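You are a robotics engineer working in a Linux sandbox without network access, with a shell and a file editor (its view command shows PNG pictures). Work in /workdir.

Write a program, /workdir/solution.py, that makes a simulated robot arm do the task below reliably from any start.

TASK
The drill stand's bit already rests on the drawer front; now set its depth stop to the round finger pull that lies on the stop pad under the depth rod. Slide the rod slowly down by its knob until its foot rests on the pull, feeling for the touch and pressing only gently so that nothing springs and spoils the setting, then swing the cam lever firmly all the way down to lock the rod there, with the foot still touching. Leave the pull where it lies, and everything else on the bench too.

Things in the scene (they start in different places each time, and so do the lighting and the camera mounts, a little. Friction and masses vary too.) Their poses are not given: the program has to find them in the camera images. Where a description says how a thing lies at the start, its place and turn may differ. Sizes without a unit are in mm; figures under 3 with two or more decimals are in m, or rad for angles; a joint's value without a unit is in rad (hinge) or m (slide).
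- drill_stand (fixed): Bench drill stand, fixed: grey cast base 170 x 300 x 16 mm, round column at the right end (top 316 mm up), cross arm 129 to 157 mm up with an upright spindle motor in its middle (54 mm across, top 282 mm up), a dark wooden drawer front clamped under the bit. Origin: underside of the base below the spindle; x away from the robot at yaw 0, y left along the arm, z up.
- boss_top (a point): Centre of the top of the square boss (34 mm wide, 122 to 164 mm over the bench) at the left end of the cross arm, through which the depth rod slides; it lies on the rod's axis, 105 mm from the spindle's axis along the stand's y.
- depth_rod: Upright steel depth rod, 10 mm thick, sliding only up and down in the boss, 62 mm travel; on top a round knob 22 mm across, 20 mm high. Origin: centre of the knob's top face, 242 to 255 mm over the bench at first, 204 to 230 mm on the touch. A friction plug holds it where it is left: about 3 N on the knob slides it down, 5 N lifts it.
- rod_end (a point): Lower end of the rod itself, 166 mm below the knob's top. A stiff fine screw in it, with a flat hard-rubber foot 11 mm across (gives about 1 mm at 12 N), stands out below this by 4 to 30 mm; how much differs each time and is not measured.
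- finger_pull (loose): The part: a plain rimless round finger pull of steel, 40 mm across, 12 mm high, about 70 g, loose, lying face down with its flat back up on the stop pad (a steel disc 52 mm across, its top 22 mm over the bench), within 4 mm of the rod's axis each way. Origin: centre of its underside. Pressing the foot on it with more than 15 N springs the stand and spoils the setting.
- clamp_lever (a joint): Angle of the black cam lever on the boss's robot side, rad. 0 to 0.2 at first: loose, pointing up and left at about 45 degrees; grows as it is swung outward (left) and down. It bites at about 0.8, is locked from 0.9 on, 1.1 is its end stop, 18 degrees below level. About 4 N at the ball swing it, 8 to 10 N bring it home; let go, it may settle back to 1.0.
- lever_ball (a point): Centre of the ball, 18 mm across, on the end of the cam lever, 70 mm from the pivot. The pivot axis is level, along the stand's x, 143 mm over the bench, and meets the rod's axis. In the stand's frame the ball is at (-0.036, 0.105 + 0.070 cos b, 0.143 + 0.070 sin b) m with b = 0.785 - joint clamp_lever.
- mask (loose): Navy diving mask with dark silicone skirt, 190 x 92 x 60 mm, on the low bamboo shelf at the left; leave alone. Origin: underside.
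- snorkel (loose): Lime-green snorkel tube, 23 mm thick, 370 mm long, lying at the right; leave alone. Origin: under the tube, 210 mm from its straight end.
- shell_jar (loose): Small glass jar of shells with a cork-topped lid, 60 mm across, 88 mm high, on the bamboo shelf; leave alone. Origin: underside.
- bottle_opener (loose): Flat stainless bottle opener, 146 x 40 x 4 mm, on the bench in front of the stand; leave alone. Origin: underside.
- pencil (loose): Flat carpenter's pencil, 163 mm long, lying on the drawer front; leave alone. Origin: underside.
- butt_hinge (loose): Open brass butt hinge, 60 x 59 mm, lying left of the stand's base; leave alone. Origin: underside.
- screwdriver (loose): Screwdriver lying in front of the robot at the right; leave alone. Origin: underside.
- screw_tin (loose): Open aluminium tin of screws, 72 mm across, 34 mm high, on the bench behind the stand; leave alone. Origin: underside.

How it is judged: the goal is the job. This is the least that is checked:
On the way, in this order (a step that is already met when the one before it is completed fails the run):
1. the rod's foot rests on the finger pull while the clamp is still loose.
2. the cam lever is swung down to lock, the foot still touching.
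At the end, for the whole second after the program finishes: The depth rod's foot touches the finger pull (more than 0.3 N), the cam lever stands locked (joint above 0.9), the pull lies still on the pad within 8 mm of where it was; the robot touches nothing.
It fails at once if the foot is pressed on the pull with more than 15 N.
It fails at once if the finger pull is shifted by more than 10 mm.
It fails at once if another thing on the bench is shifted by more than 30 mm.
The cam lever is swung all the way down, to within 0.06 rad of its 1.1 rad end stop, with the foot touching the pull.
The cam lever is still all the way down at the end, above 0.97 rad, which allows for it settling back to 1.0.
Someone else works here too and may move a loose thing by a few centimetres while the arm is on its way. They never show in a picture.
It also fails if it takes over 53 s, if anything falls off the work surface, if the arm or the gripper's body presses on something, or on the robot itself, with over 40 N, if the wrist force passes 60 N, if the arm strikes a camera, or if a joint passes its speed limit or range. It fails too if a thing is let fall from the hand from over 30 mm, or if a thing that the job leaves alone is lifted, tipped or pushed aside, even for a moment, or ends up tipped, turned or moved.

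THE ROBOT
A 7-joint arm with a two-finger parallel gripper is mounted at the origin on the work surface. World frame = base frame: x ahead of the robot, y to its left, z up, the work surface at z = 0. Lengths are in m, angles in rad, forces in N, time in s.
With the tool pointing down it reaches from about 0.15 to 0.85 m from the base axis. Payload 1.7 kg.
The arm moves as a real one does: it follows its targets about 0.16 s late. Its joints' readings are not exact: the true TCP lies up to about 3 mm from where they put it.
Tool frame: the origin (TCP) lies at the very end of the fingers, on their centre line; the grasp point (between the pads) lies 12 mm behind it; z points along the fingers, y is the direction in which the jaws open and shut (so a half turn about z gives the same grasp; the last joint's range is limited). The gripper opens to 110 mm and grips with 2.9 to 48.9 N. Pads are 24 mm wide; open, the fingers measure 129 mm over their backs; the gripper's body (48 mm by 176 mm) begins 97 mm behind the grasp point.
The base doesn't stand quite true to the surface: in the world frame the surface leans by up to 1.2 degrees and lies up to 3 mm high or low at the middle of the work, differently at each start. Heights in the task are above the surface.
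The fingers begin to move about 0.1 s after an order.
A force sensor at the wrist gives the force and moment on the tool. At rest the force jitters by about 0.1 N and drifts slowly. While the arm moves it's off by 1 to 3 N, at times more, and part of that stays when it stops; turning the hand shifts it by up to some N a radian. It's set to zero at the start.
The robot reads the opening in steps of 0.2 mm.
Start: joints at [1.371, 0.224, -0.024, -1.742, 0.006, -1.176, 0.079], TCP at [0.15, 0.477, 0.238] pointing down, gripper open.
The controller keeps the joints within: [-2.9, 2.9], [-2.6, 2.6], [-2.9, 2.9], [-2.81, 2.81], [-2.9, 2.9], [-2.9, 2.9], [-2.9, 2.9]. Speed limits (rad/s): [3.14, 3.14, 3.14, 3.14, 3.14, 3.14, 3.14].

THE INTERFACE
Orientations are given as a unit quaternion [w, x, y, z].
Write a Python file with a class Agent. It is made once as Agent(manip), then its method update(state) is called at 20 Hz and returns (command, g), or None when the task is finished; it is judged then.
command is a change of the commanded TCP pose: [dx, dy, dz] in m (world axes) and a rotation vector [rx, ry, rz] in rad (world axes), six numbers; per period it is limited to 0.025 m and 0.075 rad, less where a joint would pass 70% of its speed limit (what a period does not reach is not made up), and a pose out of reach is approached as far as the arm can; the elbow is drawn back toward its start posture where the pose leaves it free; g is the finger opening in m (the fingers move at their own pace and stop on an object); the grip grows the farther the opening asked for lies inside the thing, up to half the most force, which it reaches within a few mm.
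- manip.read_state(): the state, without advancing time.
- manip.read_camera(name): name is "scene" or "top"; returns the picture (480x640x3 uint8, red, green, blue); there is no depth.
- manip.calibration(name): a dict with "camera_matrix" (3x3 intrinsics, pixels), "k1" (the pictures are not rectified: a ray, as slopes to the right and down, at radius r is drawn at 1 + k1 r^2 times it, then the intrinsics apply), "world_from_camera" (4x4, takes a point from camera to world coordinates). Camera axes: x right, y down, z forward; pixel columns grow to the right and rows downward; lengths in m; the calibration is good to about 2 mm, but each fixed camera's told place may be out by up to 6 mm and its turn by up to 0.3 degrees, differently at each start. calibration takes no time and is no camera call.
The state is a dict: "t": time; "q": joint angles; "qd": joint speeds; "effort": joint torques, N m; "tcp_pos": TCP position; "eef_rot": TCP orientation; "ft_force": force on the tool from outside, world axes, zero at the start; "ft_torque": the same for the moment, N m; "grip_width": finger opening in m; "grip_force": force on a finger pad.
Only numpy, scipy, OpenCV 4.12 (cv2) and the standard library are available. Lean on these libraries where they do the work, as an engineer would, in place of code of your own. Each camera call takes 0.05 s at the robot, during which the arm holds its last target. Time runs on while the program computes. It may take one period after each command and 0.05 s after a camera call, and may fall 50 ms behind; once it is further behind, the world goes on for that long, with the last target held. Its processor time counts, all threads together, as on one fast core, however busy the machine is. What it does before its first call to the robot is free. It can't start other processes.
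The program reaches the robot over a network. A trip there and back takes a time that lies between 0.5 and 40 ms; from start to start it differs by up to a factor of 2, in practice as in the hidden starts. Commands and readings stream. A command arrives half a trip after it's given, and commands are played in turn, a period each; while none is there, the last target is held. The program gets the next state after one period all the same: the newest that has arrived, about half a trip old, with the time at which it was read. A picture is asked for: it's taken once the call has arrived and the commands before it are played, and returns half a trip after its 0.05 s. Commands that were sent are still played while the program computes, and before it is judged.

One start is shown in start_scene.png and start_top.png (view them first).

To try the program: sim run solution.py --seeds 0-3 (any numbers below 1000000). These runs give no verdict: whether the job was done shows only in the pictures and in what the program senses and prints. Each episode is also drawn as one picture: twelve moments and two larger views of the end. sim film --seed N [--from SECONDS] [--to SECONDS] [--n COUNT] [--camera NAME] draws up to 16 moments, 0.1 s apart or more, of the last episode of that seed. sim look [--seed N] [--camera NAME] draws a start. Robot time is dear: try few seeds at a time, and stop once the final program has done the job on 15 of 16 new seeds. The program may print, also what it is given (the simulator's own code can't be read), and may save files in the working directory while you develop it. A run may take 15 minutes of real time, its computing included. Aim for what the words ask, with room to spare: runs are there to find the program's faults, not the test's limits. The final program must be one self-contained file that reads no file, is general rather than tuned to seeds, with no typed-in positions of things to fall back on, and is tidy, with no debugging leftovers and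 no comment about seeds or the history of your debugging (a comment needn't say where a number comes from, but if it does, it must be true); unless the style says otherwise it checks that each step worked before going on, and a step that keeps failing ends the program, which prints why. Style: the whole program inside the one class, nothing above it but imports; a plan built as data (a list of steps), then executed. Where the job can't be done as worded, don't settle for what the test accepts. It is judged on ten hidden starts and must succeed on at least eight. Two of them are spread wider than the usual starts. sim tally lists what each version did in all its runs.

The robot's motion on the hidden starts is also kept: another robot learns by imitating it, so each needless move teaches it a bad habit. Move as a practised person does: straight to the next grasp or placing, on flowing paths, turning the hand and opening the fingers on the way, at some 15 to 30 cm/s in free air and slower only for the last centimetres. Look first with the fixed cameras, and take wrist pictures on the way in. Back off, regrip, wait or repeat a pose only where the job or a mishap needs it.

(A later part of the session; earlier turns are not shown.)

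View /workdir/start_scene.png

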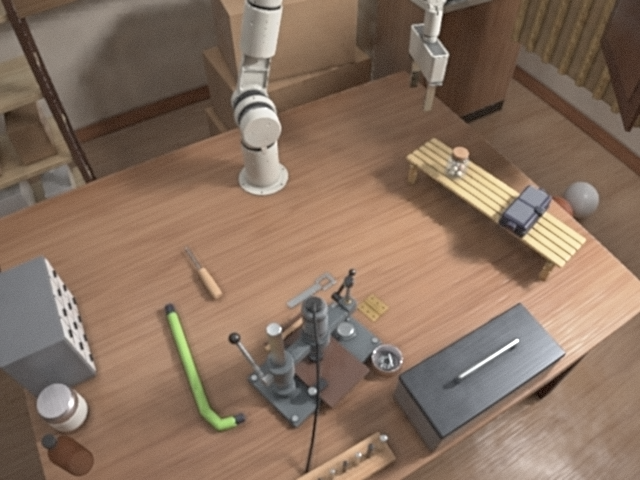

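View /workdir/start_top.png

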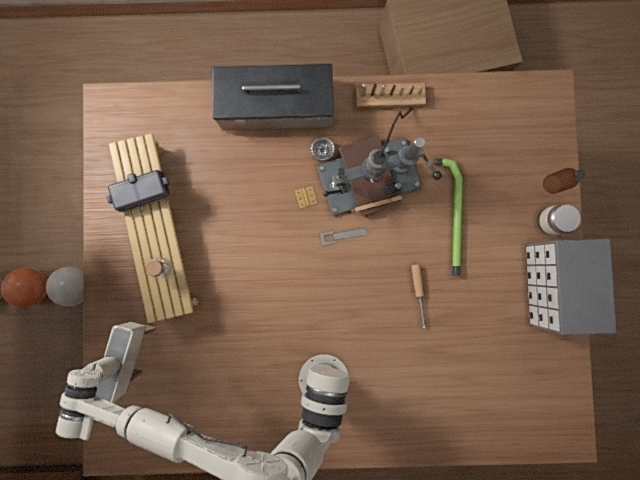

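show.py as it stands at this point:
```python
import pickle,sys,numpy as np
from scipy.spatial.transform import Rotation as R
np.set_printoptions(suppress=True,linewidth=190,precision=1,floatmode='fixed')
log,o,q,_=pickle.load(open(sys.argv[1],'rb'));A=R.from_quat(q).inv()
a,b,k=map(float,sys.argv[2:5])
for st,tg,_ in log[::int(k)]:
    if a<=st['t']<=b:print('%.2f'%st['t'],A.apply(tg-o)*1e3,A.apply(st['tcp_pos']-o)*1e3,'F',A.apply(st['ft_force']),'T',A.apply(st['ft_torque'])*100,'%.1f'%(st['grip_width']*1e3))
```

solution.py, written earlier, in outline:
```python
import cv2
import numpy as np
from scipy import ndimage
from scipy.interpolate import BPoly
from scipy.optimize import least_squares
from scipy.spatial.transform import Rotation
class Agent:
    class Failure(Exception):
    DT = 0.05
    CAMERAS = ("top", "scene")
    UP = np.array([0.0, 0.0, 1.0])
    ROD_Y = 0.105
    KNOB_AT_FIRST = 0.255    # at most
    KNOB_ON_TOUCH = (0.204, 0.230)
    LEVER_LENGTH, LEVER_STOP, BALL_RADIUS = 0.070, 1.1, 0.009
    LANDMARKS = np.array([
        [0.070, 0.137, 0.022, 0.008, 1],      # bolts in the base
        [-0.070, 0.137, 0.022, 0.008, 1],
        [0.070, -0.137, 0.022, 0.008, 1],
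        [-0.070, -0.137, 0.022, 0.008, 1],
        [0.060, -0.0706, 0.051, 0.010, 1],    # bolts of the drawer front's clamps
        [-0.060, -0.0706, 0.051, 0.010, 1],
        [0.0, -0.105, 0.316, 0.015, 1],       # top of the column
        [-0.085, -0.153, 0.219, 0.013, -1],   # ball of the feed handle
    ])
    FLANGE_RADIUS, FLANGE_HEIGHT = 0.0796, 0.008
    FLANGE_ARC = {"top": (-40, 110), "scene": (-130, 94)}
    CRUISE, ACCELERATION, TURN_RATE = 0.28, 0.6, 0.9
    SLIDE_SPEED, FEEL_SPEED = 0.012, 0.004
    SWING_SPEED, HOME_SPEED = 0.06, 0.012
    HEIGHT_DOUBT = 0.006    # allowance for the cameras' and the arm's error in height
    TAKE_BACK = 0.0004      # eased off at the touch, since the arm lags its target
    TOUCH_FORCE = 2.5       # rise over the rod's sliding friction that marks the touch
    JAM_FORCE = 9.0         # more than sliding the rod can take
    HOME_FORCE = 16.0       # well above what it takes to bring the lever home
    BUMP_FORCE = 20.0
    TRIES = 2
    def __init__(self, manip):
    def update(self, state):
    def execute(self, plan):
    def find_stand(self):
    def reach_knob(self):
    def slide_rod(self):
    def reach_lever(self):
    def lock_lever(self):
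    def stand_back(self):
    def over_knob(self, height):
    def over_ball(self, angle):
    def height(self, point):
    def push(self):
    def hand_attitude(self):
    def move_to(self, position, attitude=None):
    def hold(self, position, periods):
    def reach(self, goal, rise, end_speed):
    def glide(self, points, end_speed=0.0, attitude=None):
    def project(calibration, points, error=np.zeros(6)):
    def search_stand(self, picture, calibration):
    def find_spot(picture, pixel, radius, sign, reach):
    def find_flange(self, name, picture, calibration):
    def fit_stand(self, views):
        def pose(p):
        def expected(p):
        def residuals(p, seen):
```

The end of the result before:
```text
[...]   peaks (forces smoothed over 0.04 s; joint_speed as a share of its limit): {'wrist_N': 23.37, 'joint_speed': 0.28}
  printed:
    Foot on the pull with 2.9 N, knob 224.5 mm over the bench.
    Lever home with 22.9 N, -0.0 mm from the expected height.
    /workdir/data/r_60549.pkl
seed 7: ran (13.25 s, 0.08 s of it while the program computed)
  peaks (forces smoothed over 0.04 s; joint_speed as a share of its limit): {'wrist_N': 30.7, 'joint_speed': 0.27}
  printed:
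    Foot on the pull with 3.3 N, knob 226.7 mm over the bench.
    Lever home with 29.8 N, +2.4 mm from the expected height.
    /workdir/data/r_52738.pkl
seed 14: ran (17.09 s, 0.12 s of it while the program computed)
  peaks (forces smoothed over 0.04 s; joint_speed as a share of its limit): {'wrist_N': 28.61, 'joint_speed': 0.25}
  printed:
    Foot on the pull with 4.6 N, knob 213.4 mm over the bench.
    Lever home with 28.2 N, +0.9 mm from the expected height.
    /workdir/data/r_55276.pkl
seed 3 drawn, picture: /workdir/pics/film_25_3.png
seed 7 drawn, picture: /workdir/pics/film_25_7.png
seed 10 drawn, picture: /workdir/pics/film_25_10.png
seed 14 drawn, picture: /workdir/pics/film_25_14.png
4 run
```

```bash
cd /workdir; python3 show.py data/r_60549.pkl 2.9 7 3;  python3 show.py data/r_60549.pkl 7 20 1 | awk 'NR>20'|head -130; python3 show.py data/r_52738.pkl 5.5 20 2
cat > endv.py <<'E'
import pickle,sys,cv2,numpy as np
from solution import Agent
from scipy.spatial.transform import Rotation as R
ims=[]
for f in sys.argv[1:]:
    log,o,q,im=pickle.load(open(f,'rb'));A=R.from_quat(q);I,cal=im['scene']
    Q=np.array([l[0]['q'] for l in log]);print(f,A.as_rotvec().round(2),o.round(2),Q.min(0).round(1),Q.max(0).round(1))
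    c=Agent.project(cal,o+A.apply([0,.13,.12]));z=cv2.resize(cv2.getRectSubPix(I,(100,100),tuple(c)),None,fx=5,fy=5,interpolation=cv2.INTER_CUBIC)
    for a,col in ((0,(0,0,255)),(.9,(255,0,0)),(1.1,(0,255,0))):
        b=.785-a;p=Agent.project(cal,o+A.apply([-.036,.105+.07*np.cos(b),.143+.07*np.sin(b)]));cv2.circle(z,tuple(((p-c)*5+249.5).astype(int).tolist()),3,col,-1)
    ims.append(z)
while len(ims)%4:ims.append(ims[0]*0)
cv2.imwrite('a.png',np.vstack([np.hstack(ims[i:i+4]) for i in range(0,len(ims),4)])[...,::-1])
E
python3 endv.py data/r_*
```

View /workdir/a.png

```text
2.98 [-22.1 133.7 288.7] [-51.7 169.5 295.8] F [ 0.0  0.0 -0.6] T [-2.5  0.5  0.7] 0.5
3.13 [ -8.4 116.1 283.1] [-31.5 143.4 292.7] F [-0.7  0.4 -0.1] T [-1.5 -0.1 -0.7] 0.5
3.28 [ -0.8 106.3 273.1] [-15.7 122.9 288.0] F [ 1.3 -0.5 -0.3] T [-2.4  0.1 -0.2] 0.5
3.43 [  0.0 105.0 263.7] [ -5.2 109.7 279.9] F [-1.0 -0.1  0.7] T [-3.8 -0.9  1.1] 0.5
3.58 [  0.0 105.0 260.4] [ -0.4 105.6 269.6] F [-0.7  0.1 -0.1] T [-1.0  0.8  0.5] 0.5
3.73 [  0.0 105.0 258.6] [ -0.2 105.5 262.9] F [-0.1 -0.1  0.2] T [-0.2  3.0 -0.8] 0.5
3.88 [  0.0 105.0 256.8] [  0.1 105.5 259.5] F [-0.2  0.2 -0.2] T [-2.6  1.5 -0.3] 0.5
4.03 [  0.0 105.0 255.0] [  0.1 105.3 257.6] F [ 0.1 -0.2 -0.1] T [-1.7  1.4  0.9] 0.5
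4.18 [  0.0 105.0 253.2] [  0.1 105.1 256.1] F [ 0.1  0.2 -0.4] T [0.7 0.8 1.1] 0.5
4.33 [  0.0 105.0 251.4] [  0.1 105.1 254.4] F [-0.4 -0.4 -0.4] T [-1.6  2.3 -0.1] 0.5
4.48 [  0.0 105.0 249.6] [  0.1 105.0 252.6] F [-0.3  0.2  0.1] T [-2.1  1.0  0.6] 0.5
4.63 [  0.0 105.0 247.8] [  0.1 105.0 250.8] F [-0.5  0.2 -0.0] T [-1.7 -0.1  1.1] 0.5
4.78 [  0.0 105.0 246.0] [  0.1 105.0 249.6] F [-1.2  0.2  2.6] T [ 8.8 22.6  1.1] 0.5
4.93 [  0.0 105.0 244.2] [  0.1 105.1 247.5] F [-1.0  0.4  2.2] T [ 5.5 19.1 -0.4] 0.5
5.08 [  0.0 105.0 242.4] [  0.1 105.1 245.6] F [-0.6 -0.0  2.5] T [ 8.3 18.6 -1.3] 0.5
5.23 [  0.0 105.0 240.6] [  0.1 105.1 243.7] F [-0.9 -0.1  2.5] T [ 9.0 17.0 -0.6] 0.5
5.38 [ -0.0 105.0 238.8] [  0.1 105.1 241.8] F [-0.5  0.4  2.6] T [ 8.2 15.9 -0.8] 0.5
5.53 [  0.0 105.0 237.1] [  0.1 105.1 240.0] F [-0.6  0.6  2.4] T [ 8.1 13.8 -0.2] 0.5
5.68 [ -0.0 105.0 236.1] [  0.1 105.1 238.3] F [-0.7  0.6  2.7] T [10.2 12.4 -1.5] 0.5
5.83 [ -0.0 105.0 235.5] [  0.1 105.1 236.9] F [-0.3  0.5  2.5] T [11.5  8.9  2.6] 0.5
5.98 [ -0.0 105.0 234.9] [  0.1 105.1 236.2] F [-0.6  0.8  2.5] T [14.8  8.3 -0.8] 0.5
6.13 [  0.0 105.0 234.3] [  0.1 105.1 235.5] F [-0.4  0.7  2.6] T [16.4  9.2  1.7] 0.5
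6.28 [ -0.0 105.0 233.7] [  0.1 105.1 234.9] F [-0.3  0.9  2.6] T [16.4  5.4 -0.4] 0.5
6.43 [ -0.0 105.0 233.1] [  0.1 105.1 234.3] F [-0.2  0.8  2.5] T [18.7  3.0  1.1] 0.5
6.58 [  0.0 105.0 232.5] [  0.1 105.1 233.7] F [-0.3  1.1  2.7] T [18.4  3.7 -1.6] 0.5
6.73 [ -0.0 105.0 231.9] [  0.1 105.1 233.1] F [0.0 1.1 2.7] T [17.9  1.4  0.9] 0.5
6.88 [ -0.0 105.0 231.3] [  0.1 105.1 232.5] F [-0.2  1.0  2.4] T [22.8 -0.7  0.7] 0.5
8.03 [  0.0 105.0 226.7] [  0.1 105.1 227.9] F [0.5 1.4 2.6] T [ 34.2 -14.0   0.7] 0.5
8.08 [ -0.0 105.0 226.5] [  0.1 105.1 227.7] F [0.7 1.5 2.5] T [ 35.2 -14.2  -1.0] 0.5
8.13 [ -0.0 105.0 226.3] [  0.1 105.1 227.5] F [0.5 1.3 2.6] T [ 36.9 -16.2   1.2] 0.5
8.18 [  0.0 105.0 226.1] [  0.1 105.2 227.3] F [0.6 1.2 2.5] T [ 36.5 -16.5   1.0] 0.5
8.23 [ -0.0 105.0 225.9] [  0.1 105.1 227.1] F [0.6 1.7 2.5] T [ 35.4 -16.4  -1.4] 0.5
8.28 [  0.0 105.0 225.7] [  0.1 105.2 226.9] F [0.7 1.8 2.6] T [ 37.7 -16.0   1.6] 0.5
8.33 [ -0.0 105.0 225.5] [  0.1 105.2 226.7] F [0.9 1.6 2.4] T [ 36.7 -18.6   1.7] 0.5
8.38 [  0.0 105.0 225.3] [  0.1 105.2 226.5] F [0.6 1.5 2.8] T [ 36.8 -20.2   0.4] 0.5
8.43 [ -0.0 105.0 225.1] [  0.1 105.2 226.3] F [0.9 1.5 2.6] T [ 37.9 -18.9  -0.5] 0.5
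8.48 [  0.0 105.0 224.9] [  0.1 105.2 226.1] F [0.9 1.7 2.5] T [ 38.2 -20.3   2.7] 0.5
8.53 [  0.0 105.0 224.7] [  0.1 105.2 225.9] F [0.9 1.7 2.4] T [ 41.3 -22.0  -0.6] 0.5
8.58 [ -0.0 105.0 224.5] [  0.1 105.2 225.8] F [1.0 1.8 2.5] T [ 40.3 -21.8  -1.0] 0.5
8.63 [  0.0 105.0 224.3] [  0.2 105.2 225.6] F [0.9 2.0 2.2] T [ 38.6 -22.9  -0.0] 0.5
8.68 [ -0.0 105.0 224.1] [  0.1 105.2 225.4] F [1.0 2.0 2.5] T [ 39.9 -23.3  -0.7] 0.5
8.73 [  0.0 105.0 223.9] [  0.1 105.2 225.2] F [0.9 2.0 2.3] T [ 41.2 -22.4  -0.9] 0.5
8.78 [ -0.0 105.0 223.7] [  0.1 105.2 225.0] F [0.9 2.1 2.5] T [ 43.3 -24.6   3.1] 0.5
8.83 [  0.0 105.0 223.5] [  0.2 105.2 224.9] F [0.6 2.2 3.5] T [ 46.7 -18.4  -1.6] 0.5
8.88 [ -0.0 105.0 223.3] [  0.2 105.2 224.8] F [0.4 2.1 4.2] T [ 47.5 -12.2  -0.2] 0.5
8.93 [ -0.0 105.0 223.7] [  0.2 105.2 224.7] F [0.3 2.4 5.2] T [52.9 -7.2  0.9] 0.5
8.98 [ -0.0 105.0 223.7] [  0.2 105.2 224.6] F [0.2 2.4 6.1] T [55.9 -1.7  0.1] 0.5
9.03 [ -0.0 105.0 223.7] [  0.2 105.2 224.5] F [-0.2  2.7  6.3] T [56.4  1.7  1.5] 0.5
9.08 [ -0.0 105.0 223.7] [  0.2 105.2 224.5] F [-0.0  2.6  5.7] T [54.2 -3.3 -0.6] 0.5
9.13 [ -0.0 105.0 223.7] [  0.2 105.2 224.5] F [0.1 2.5 5.5] T [54.1 -3.4  0.2] 0.5
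9.18 [  0.0 105.0 224.4] [  0.2 105.2 224.5] F [0.0 2.4 5.4] T [52.3 -3.7  1.9] 0.5
9.23 [ -0.1 105.2 226.5] [  0.2 105.2 224.5] F [0.0 2.4 5.4] T [53.0 -1.9  1.2] 0.5
9.28 [ -0.8 106.2 229.9] [  0.2 105.2 224.5] F [-0.0  2.4  5.0] T [51.6 -3.1  0.0] 0.5
9.33 [ -2.6 108.5 234.0] [  0.2 105.2 224.6] F [-0.3  2.1  2.5] T [46.3  3.8  2.8] 0.5
9.38 [ -5.7 112.5 238.1] [ -0.2 104.7 224.7] F [-0.2 -0.2 -0.6] T [-1.6 -0.6 -0.9] 0.5
9.43 [-10.2 118.1 241.5] [ -1.5 104.5 225.6] F [-0.6 -0.4 -0.5] T [-2.8  1.4  0.3] 0.5
9.48 [-15.8 125.2 244.0] [ -3.0 105.0 227.7] F [-0.0 -1.2 -0.2] T [-3.8 -0.4  0.8] 0.5
9.53 [-21.9 132.9 244.8] [ -4.3 106.7 231.3] F [-0.2 -1.0  0.2] T [-5.8  0.1  0.6] 0.5
9.58 [-27.5 139.8 243.3] [ -5.9 110.0 235.7] F [ 0.1 -1.4  1.1] T [-6.0 -2.2 -0.9] 0.5
9.63 [-31.8 145.1 238.7] [ -9.0 115.1 239.7] F [-0.3 -0.4  0.9] T [-5.7 -1.7  0.2] 0.5
9.68 [-34.1 147.8 232.0] [-13.7 121.7 242.5] F [ 0.3 -1.3  1.6] T [-3.9 -4.5 -0.6] 0.5
9.73 [-35.1 148.9 225.2] [-19.5 129.0 243.7] F [-0.1 -0.8  1.1] T [-0.1  4.9  0.7] 0.5
9.78 [-35.5 149.3 219.0] [-24.6 135.9 243.0] F [-1.0  0.7  1.2] T [4.6 3.7 0.1] 0.5
9.83 [-35.7 149.5 213.6] [-28.7 141.5 240.0] F [-0.7  0.1  0.7] T [4.5 5.4 1.2] 0.5
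9.88 [-35.9 149.5 208.8] [-31.8 145.5 235.3] F [0.1 0.0 0.7] T [5.7 5.4 1.3] 0.5
9.93 [-35.9 149.6 204.8] [-33.7 148.0 229.7] F [-1.1 -0.3  0.7] T [3.1 6.2 0.7] 0.5
9.98 [-36.0 149.6 201.5] [-34.7 149.4 223.9] F [-0.4 -0.6 -1.5] T [ 2.8  4.8 -1.0] 0.5
10.03 [-36.0 152.0 199.3] [-35.2 150.2 218.2] F [-0.7  1.2 -0.8] T [0.8 3.8 0.8] 0.5
10.08 [-36.0 154.4 197.1] [-35.5 150.4 212.9] F [ 0.4  0.8 -0.8] T [1.3 2.0 0.5] 0.5
10.13 [-36.0 156.7 194.7] [-35.8 150.2 208.2] F [-0.6  0.1 -0.3] T [-3.2  1.2  1.4] 0.5
10.18 [-36.0 158.8 192.3] [-36.0 150.5 204.3] F [-0.3 -0.3 -0.8] T [-2.2  1.1  1.9] 0.5
10.23 [-36.0 160.9 189.8] [-36.0 151.7 201.3] F [-0.0 -1.2 -0.3] T [-1.8  2.8 -0.9] 0.5
10.28 [-36.0 162.8 187.3] [-35.9 153.4 198.7] F [-0.0 -1.2  0.2] T [-0.9  2.4 -0.6] 0.5
10.33 [-36.0 164.7 184.6] [-35.9 155.3 196.3] F [-0.6 -0.7 -0.0] T [0.9 1.4 1.1] 0.5
10.38 [-36.0 166.4 182.0] [-35.8 157.2 193.9] F [-0.3  0.7 -0.1] T [-2.3  3.5  0.6] 0.5
10.43 [-36.0 168.0 179.2] [-35.8 158.8 191.7] F [-1.8 -0.6  3.2] T [ 5.8 15.6  0.2] 0.5
10.48 [-36.0 169.5 176.4] [-35.8 160.6 189.5] F [-1.8 -1.0  3.5] T [-21.8  25.0   1.1] 0.5
10.53 [-36.0 170.9 173.6] [-35.7 162.5 187.0] F [-1.2 -1.0  4.0] T [-21.8  25.8  -1.7] 0.5
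10.58 [-36.0 172.1 170.7] [-35.7 164.4 184.3] F [-0.7 -1.2  2.8] T [-25.0  21.8   0.4] 0.5
10.63 [-36.0 173.3 167.8] [-35.7 166.2 181.4] F [-1.2 -1.7  2.4] T [-30.4  14.2   2.2] 0.5
10.68 [-36.0 174.3 164.9] [-35.7 167.9 178.4] F [-1.1 -1.8  2.4] T [-34.8  10.9   0.1] 0.5
10.73 [-36.0 175.1 161.9] [-35.7 169.4 175.5] F [ 0.3 -1.5  2.1] T [-38.0   7.2   1.0] 0.5
10.78 [-36.0 175.9 158.9] [-35.7 170.7 172.5] F [-0.9 -1.4  2.3] T [-42.9   4.0   1.0] 0.5
10.83 [-36.0 176.5 155.9] [-35.7 172.0 169.6] F [-0.8 -1.2  2.9] T [-43.7   4.9   0.2] 0.5
10.88 [-36.0 177.0 152.9] [-35.7 173.1 166.6] F [-0.1 -1.9  2.3] T [-48.3   1.0   0.3] 0.5
10.93 [-36.0 177.3 150.0] [-35.7 174.1 163.7] F [-0.1 -2.4  3.4] T [-49.0  -0.9   1.1] 0.5
10.98 [-36.0 177.6 147.0] [-35.7 174.9 160.7] F [ 0.3 -2.9  2.7] T [-52.5  -3.3   1.0] 0.5
11.03 [-36.0 177.7 144.1] [-35.7 175.6 157.7] F [-0.1 -2.7  3.0] T [-60.6  -5.5   1.1] 0.5
11.08 [-36.0 177.7 141.7] [-35.7 176.2 154.7] F [ 0.0 -1.7  2.2] T [-55.9  -3.2   0.2] 0.5
11.13 [-36.0 177.6 139.7] [-35.7 176.7 151.7] F [ 0.5 -3.0  2.5] T [-74.2  -6.1  -0.7] 0.5
11.18 [-36.0 177.5 138.1] [-35.7 177.0 148.8] F [ 0.8 -2.6  3.0] T [-78.0  -7.2   0.2] 0.5
11.23 [-36.0 177.4 136.7] [-35.7 177.2 146.0] F [ 0.1 -3.9  4.2] T [-91.3 -11.0  -0.5] 0.5
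11.28 [-36.0 177.3 135.6] [-35.7 177.4 143.5] F [ 0.3 -4.5  3.2] T [-96.4 -12.3   2.7] 0.5
11.33 [-36.0 177.2 134.7] [-35.7 177.4 141.4] F [ 0.1 -4.4  3.9] T [-103.6  -12.4    0.6] 0.5
11.38 [-36.0 177.1 133.9] [-35.7 177.3 139.6] F [ 0.6 -4.2  4.3] T [-99.0  -9.4   0.6] 0.5
11.43 [-36.0 177.0 133.3] [-35.7 177.2 138.1] F [ 0.4 -4.0  4.4] T [-94.0  -9.8   1.1] 0.5
11.48 [-36.0 176.9 132.7] [-35.7 177.1 136.9] F [-0.2 -4.0  3.9] T [-92.4 -10.4  -0.6] 0.5
11.53 [-36.0 176.8 132.2] [-35.7 177.0 135.9] F [ 0.1 -3.7  4.5] T [-88.2 -11.0  -0.4] 0.5
11.58 [-36.0 176.7 131.6] [-35.7 176.9 135.1] F [ 0.2 -4.0  4.8] T [-95.4 -10.8   2.0] 0.5
11.63 [-36.0 176.6 131.0] [-35.7 176.8 134.4] F [ 0.5 -4.5  4.7] T [-96.7 -11.1   0.6] 0.5
11.68 [-36.0 176.5 130.4] [-35.7 176.8 133.7] F [ 0.5 -4.3  4.7] T [-96.4 -13.3   0.1] 0.5
11.73 [-36.0 176.4 129.9] [-35.7 176.7 133.1] F [ 0.6 -4.2  4.6] T [-99.0 -11.5   1.8] 0.5
11.78 [-36.0 176.3 129.3] [-35.7 176.6 132.5] F [ 0.1 -4.6  4.7] T [-99.5 -13.6  -0.9] 0.5
11.83 [-36.0 176.2 128.7] [-35.7 176.5 131.9] F [ 0.5 -4.5  4.7] T [-101.4  -14.1    0.8] 0.5
11.88 [-36.0 176.1 128.2] [-35.7 176.4 131.4] F [ 1.0 -4.4  5.2] T [-100.8  -13.1   -0.5] 0.5
11.93 [-36.0 175.9 127.6] [-35.7 176.3 130.8] F [ 1.1 -4.4  5.1] T [-102.9  -11.4    2.2] 0.5
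11.98 [-36.0 175.8 127.0] [-35.6 176.2 130.5] F [-0.4 -3.4 11.4] T [-87.6  12.5   0.4] 0.5
12.03 [-36.0 175.7 126.5] [-35.5 176.2 130.5] F [-1.5 -3.4 13.0] T [-82.8  34.6  -0.7] 0.5
12.08 [-36.0 175.7 126.5] [-35.5 176.2 130.4] F [-2.7 -2.9 15.5] T [-76.1  58.0  -0.9] 0.5
12.13 [-36.0 175.7 126.5] [-35.4 176.2 130.3] F [-3.4 -2.4 18.8] T [-68.5  78.3  -3.2] 0.5
12.18 [-36.0 175.7 126.5] [-35.4 176.2 130.3] F [-4.6 -2.1 21.2] T [-61.2  97.7  -2.3] 0.5
12.23 [-36.0 175.7 127.2] [-35.4 176.2 130.3] F [-5.0 -2.1 22.2] T [-61.0 106.5  -4.5] 0.5
12.28 [-35.9 175.7 129.1] [-35.4 176.2 130.3] F [-5.2 -1.9 22.6] T [-58.2 112.7  -4.2] 0.5
12.33 [-35.9 175.6 132.5] [-35.4 176.2 130.2] F [-5.1 -1.9 22.6] T [-57.2 111.7  -4.1] 0.5
12.38 [-35.8 175.6 137.1] [-35.4 176.2 130.3] F [-5.0 -1.9 22.5] T [-59.1 109.0  -4.1] 0.5
12.43 [-35.7 175.6 143.1] [-35.4 176.2 130.3] F [-3.7 -2.0 20.0] T [-60.3  79.5  -1.6] 0.5
12.48 [-35.6 175.6 149.5] [-35.6 176.2 130.7] F [ 0.1 -3.2  6.5] T [-75.1  -1.7   1.8] 0.5
12.53 [-35.5 175.6 155.1] [-36.5 176.9 131.4] F [ 0.2 -0.1 -0.4] T [ 2.4 -2.1  0.3] 0.5
12.58 [-35.4 175.6 160.1] [-38.2 177.3 133.7] F [-0.6  0.4 -1.8] T [0.0 5.5 0.9] 0.5
12.63 [-35.3 175.6 164.5] [-38.4 177.2 138.3] F [ 0.2 -0.3 -0.5] T [-1.2  3.8  0.3] 0.5
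12.68 [-35.2 175.6 168.1] [-37.5 177.3 144.4] F [ 0.4  1.1 -0.0] T [ 0.7 -0.1  0.7] 0.5
12.73 [-35.2 175.6 171.1] [-36.5 177.2 150.7] F [ 0.7  1.1 -0.3] T [1.6 0.1 1.2] 0.5
12.78 [-35.1 175.6 173.5] [-35.8 177.1 156.6] F [-0.0  0.1  0.1] T [0.9 0.9 0.1] 0.5
12.83 [-35.1 175.6 175.1] [-35.4 177.0 161.7] F [-0.4 -0.5 -0.2] T [0.3 1.5 0.7] 0.5
12.88 [-35.1 175.6 176.1] [-35.2 176.9 165.9] F [ 0.5  0.0 -0.3] T [ 0.5  0.9 -1.4] 0.5
12.93 [-35.1 175.6 176.5] [-35.1 176.8 169.3] F [ 0.5  0.8 -0.2] T [0.6 1.2 1.8] 0.5
12.98 [-35.1 175.6 176.5] [-35.0 176.6 172.0] F [0.3 0.3 0.1] T [-1.2  2.1 -0.1] 0.5
5.55 [  0.0 105.0 234.7] [  0.2 105.4 235.9] F [-0.6  0.9  2.6] T [13.2  9.0  0.6] 0.5
5.65 [ -0.0 105.0 234.3] [  0.2 105.4 235.5] F [-0.7  0.7  2.6] T [16.4  8.1  0.0] 0.5
5.75 [  0.0 105.0 233.9] [  0.2 105.4 235.1] F [-0.5  0.9  2.8] T [15.5  7.2  1.2] 0.5
5.85 [ -0.0 105.0 233.5] [  0.2 105.4 234.7] F [-0.6  0.9  3.0] T [20.0  8.3 -0.6] 0.5
5.95 [  0.0 105.0 233.1] [  0.2 105.4 234.3] F [-0.7  1.0  2.6] T [18.2  6.3  2.1] 0.5
6.05 [ -0.0 105.0 232.7] [  0.2 105.4 233.9] F [-0.3  1.2  2.5] T [19.6  4.8 -0.4] 0.5
6.15 [  0.0 105.0 232.3] [  0.2 105.4 233.5] F [-0.2  1.3  2.7] T [22.4  2.5  0.4] 0.5
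6.25 [ -0.0 105.0 231.9] [  0.2 105.4 233.1] F [-0.4  1.4  2.8] T [24.4  2.8 -0.3] 0.5
6.35 [  0.0 105.0 231.5] [  0.2 105.4 232.7] F [-0.2  1.2  2.9] T [26.1  2.6  0.1] 0.5
6.45 [ -0.0 105.0 231.1] [  0.2 105.4 232.3] F [-0.1  1.4  2.8] T [26.8  2.1  1.5] 0.5
6.55 [  0.0 105.0 230.7] [  0.2 105.4 231.9] F [-0.1  1.5  2.8] T [26.1  1.7  0.4] 0.5
6.65 [ -0.0 105.0 230.3] [  0.2 105.4 231.5] F [0.2 1.5 3.1] T [28.5 -2.4  0.4] 0.5
6.75 [  0.0 105.0 229.9] [  0.2 105.4 231.1] F [-0.1  1.3  2.8] T [31.9 -1.9 -1.0] 0.5
6.85 [ -0.0 105.0 229.5] [  0.2 105.4 230.7] F [0.2 1.4 2.8] T [32.3 -3.2 -0.6] 0.5
6.95 [  0.0 105.0 229.1] [  0.2 105.4 230.3] F [-0.1  1.7  2.8] T [34.2 -4.2 -0.0] 0.5
7.05 [ -0.0 105.0 228.7] [  0.2 105.4 229.9] F [-0.1  1.8  2.9] T [38.6 -6.5  0.6] 0.5
7.15 [  0.0 105.0 228.3] [  0.2 105.4 229.5] F [0.0 1.6 2.9] T [35.9 -7.3  1.6] 0.5
7.25 [ -0.0 105.0 227.9] [  0.2 105.4 229.1] F [0.2 1.8 2.9] T [39.1 -7.6  1.6] 0.5
7.35 [  0.0 105.0 227.5] [  0.2 105.4 228.7] F [0.5 2.2 2.7] T [39.5 -9.2  0.7] 0.5
7.45 [ -0.0 105.0 227.1] [  0.2 105.4 228.3] F [0.3 2.0 2.8] T [45.3 -8.4 -0.7] 0.5
7.55 [  0.0 105.0 226.7] [  0.2 105.4 227.9] F [0.3 1.9 2.8] T [ 46.1 -10.6  -0.1] 0.5
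7.65 [ -0.0 105.0 226.3] [  0.2 105.4 227.5] F [0.6 2.4 2.6] T [ 45.6 -11.0   2.1] 0.5
7.75 [  0.0 105.0 225.9] [  0.2 105.4 227.1] F [0.6 2.5 3.3] T [ 50.3 -11.1   0.5] 0.5
7.85 [ -0.0 105.0 225.5] [  0.2 105.4 226.9] F [-0.1  2.6  4.9] T [52.6  1.9  0.3] 0.5
7.95 [  0.0 105.0 225.9] [  0.2 105.4 226.8] F [-0.8  2.6  6.6] T [54.2 10.6  1.2] 0.5
8.05 [  0.0 105.0 225.9] [  0.2 105.4 226.7] F [-0.9  2.5  6.8] T [51.3 15.6 -0.6] 0.5
8.15 [ -0.0 105.0 226.6] [  0.2 105.4 226.7] F [-0.7  2.6  6.1] T [52.7 10.5 -0.3] 0.5
8.25 [ -0.9 106.3 232.2] [  0.2 105.4 226.7] F [-0.7  2.5  5.9] T [52.2 13.2  0.8] 0.5
8.35 [ -6.1 112.9 240.2] [  0.1 105.2 226.8] F [ 0.7  0.0 -1.0] T [ 0.3 -0.6 -1.7] 0.5
8.45 [-16.4 125.9 245.8] [ -2.3 104.7 229.0] F [ 0.1  0.1 -0.9] T [-4.4  1.6 -0.4] 0.5
8.55 [-28.2 140.7 244.5] [ -5.4 109.2 236.1] F [ 0.0  0.0 -0.3] T [-5.5 -3.2 -0.6] 0.5
8.65 [-34.5 148.3 232.4] [-11.8 120.8 243.7] F [1.4 0.5 1.1] T [-2.6 -2.1 -0.6] 0.5
8.75 [-35.7 149.6 219.2] [-22.7 135.0 245.1] F [-0.3 -0.2  1.1] T [1.2 4.2 1.2] 0.5
8.85 [-35.9 149.6 208.9] [-30.7 145.4 237.3] F [0.3 1.2 0.1] T [ 5.8  1.9 -0.9] 0.5
8.95 [-36.0 149.6 201.5] [-34.6 148.9 225.4] F [-0.1  0.3  0.5] T [0.0 3.8 0.7] 0.5
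9.05 [-36.0 154.4 197.1] [-35.7 149.7 213.8] F [ 0.0  0.5 -0.6] T [-0.8  1.7  0.4] 0.5
9.15 [-36.0 158.8 192.3] [-36.0 150.1 205.0] F [ 1.1 -0.2 -0.7] T [-1.0  2.2 -1.4] 0.5
9.25 [-36.0 162.8 187.3] [-35.8 153.7 200.4] F [-3.7  2.5  6.8] T [54.0 76.3  1.6] 0.5
9.35 [-36.0 166.4 182.0] [-35.7 158.2 195.7] F [-3.1  2.6  6.4] T [56.0 67.9  0.5] 0.5
9.45 [-36.0 169.5 176.4] [-35.7 162.4 190.5] F [-3.6  2.0  5.6] T [46.9 54.3 -0.6] 0.5
9.55 [-36.0 172.1 170.7] [-35.7 166.0 185.2] F [-2.0  2.8  5.6] T [41.4 50.3 -0.4] 0.5
9.65 [-36.0 174.3 164.9] [-35.6 169.1 179.7] F [-2.3  2.1  5.0] T [36.2 42.0  1.4] 0.5
9.75 [-36.0 175.9 158.9] [-35.5 171.7 173.8] F [-1.5  1.8  4.0] T [37.5 35.1  0.2] 0.5
9.85 [-36.0 177.0 152.9] [-35.5 173.9 167.8] F [-0.7  2.4  4.2] T [38.1 25.2  1.2] 0.5
9.95 [-36.0 177.6 147.0] [-35.5 175.5 161.7] F [-0.3  1.0  4.3] T [26.0 11.0 -2.6] 0.5
10.05 [-36.0 177.7 141.7] [-35.5 176.6 155.6] F [-0.3  1.4  3.3] T [21.8  3.1  1.6] 0.5
10.15 [-36.0 177.5 138.1] [-35.5 177.2 149.6] F [-0.1  0.0  3.6] T [ 3.2 -4.3 -0.3] 0.5
10.25 [-36.0 177.3 135.6] [-35.5 177.4 144.1] F [ 0.8 -0.4  3.6] T [-23.9 -18.2  -1.0] 0.5
10.35 [-36.0 177.1 133.9] [-35.5 177.3 140.0] F [ 0.7 -2.0  3.5] T [-54.2 -28.6  -2.0] 0.5
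10.45 [-36.0 176.9 132.7] [-35.5 176.9 137.1] F [ 1.3 -2.0  4.6] T [-48.7 -24.4   1.1] 0.5
10.55 [-36.0 176.7 131.6] [-35.5 176.7 135.2] F [ 1.0 -2.6  5.3] T [-57.9 -26.6  -0.5] 0.5
10.65 [-36.0 176.5 130.4] [-35.5 176.5 133.8] F [ 1.0 -2.6  5.5] T [-67.0 -30.2   0.6] 0.5
10.75 [-36.0 176.3 129.3] [-35.4 176.5 133.0] F [-0.3 -2.7 11.8] T [-69.3   2.1  -1.5] 0.5
10.85 [-36.0 176.2 128.7] [-35.2 176.5 132.8] F [-2.3 -2.4 17.4] T [-70.4  45.2  -3.7] 0.5
10.95 [-36.0 176.2 128.7] [-35.1 176.5 132.6] F [-4.0 -2.4 23.0] T [-70.7  85.1  -4.7] 0.5
11.05 [-36.0 176.2 131.4] [-34.9 176.5 132.7] F [-5.2 -1.8 30.3] T [-68.5 109.6  -3.8] 0.5
11.15 [-35.9 176.3 139.4] [-34.9 176.5 132.7] F [-5.3 -2.1 30.2] T [-70.9 107.9  -4.3] 0.5
11.25 [-35.8 176.4 151.7] [-35.1 176.5 133.1] F [-1.1 -2.0 14.4] T [-56.8  10.9   0.1] 0.5
11.35 [-35.7 176.5 162.4] [-37.4 176.6 135.4] F [-0.5  0.4 -0.7] T [0.6 1.8 0.4] 0.5
11.45 [-35.7 176.6 170.4] [-38.2 176.8 144.6] F [-0.3 -0.2 -0.0] T [-1.2  0.2  1.6] 0.5
11.55 [-35.6 176.7 175.7] [-36.6 177.6 156.9] F [-0.7 -0.3  0.7] T [-0.2 -1.0  1.6] 0.5
11.65 [-35.6 176.7 178.4] [-35.8 177.8 166.7] F [0.0 0.7 0.1] T [ 0.5  1.8 -0.2] 0.5
11.75 [-35.6 176.7 178.7] [-35.7 177.7 173.2] F [-0.4 -0.7  0.3] T [-2.0  0.3 -0.7] 0.5
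data/r_49089.pkl [ 0.01  0.   -0.09] [ 0.49 -0.12  0.  ] [ 0.1  0.  -0.4 -1.9  0.  -1.3 -1.5] [ 1.4  0.3 -0.  -1.6  0.1 -0.9  0.1]
data/r_52738.pkl [ 0.01 -0.01 -0.06] [ 0.53 -0.05 -0.  ] [ 0.2  0.1 -0.3 -1.8  0.  -1.3 -1.4] [ 1.4  0.4 -0.  -1.6  0.1 -0.9  0.1]
data/r_53298.pkl [ 0.    0.02 -0.41] [ 0.53 -0.02  0.  ] [ 0.2  0.1 -0.3 -1.8 -0.  -1.4 -1. ] [ 1.4  0.5  0.  -1.4  0.1 -1.   0.1]
data/r_55276.pkl [-0.01 -0.01 -0.2 ] [ 0.55 -0.2   0.  ] [-0.1  0.  -0.4 -1.8 -0.  -1.3 -1.5] [ 1.4  0.4  0.  -1.4  0.1 -1.   0.1]
data/r_60549.pkl [-0.   -0.02  0.03] [ 0.61 -0.16  0.  ] [-0.   0.1 -0.3 -1.8 -0.  -1.3 -1.7] [ 1.4  0.4  0.  -1.4  0.1 -1.   0.1]
```

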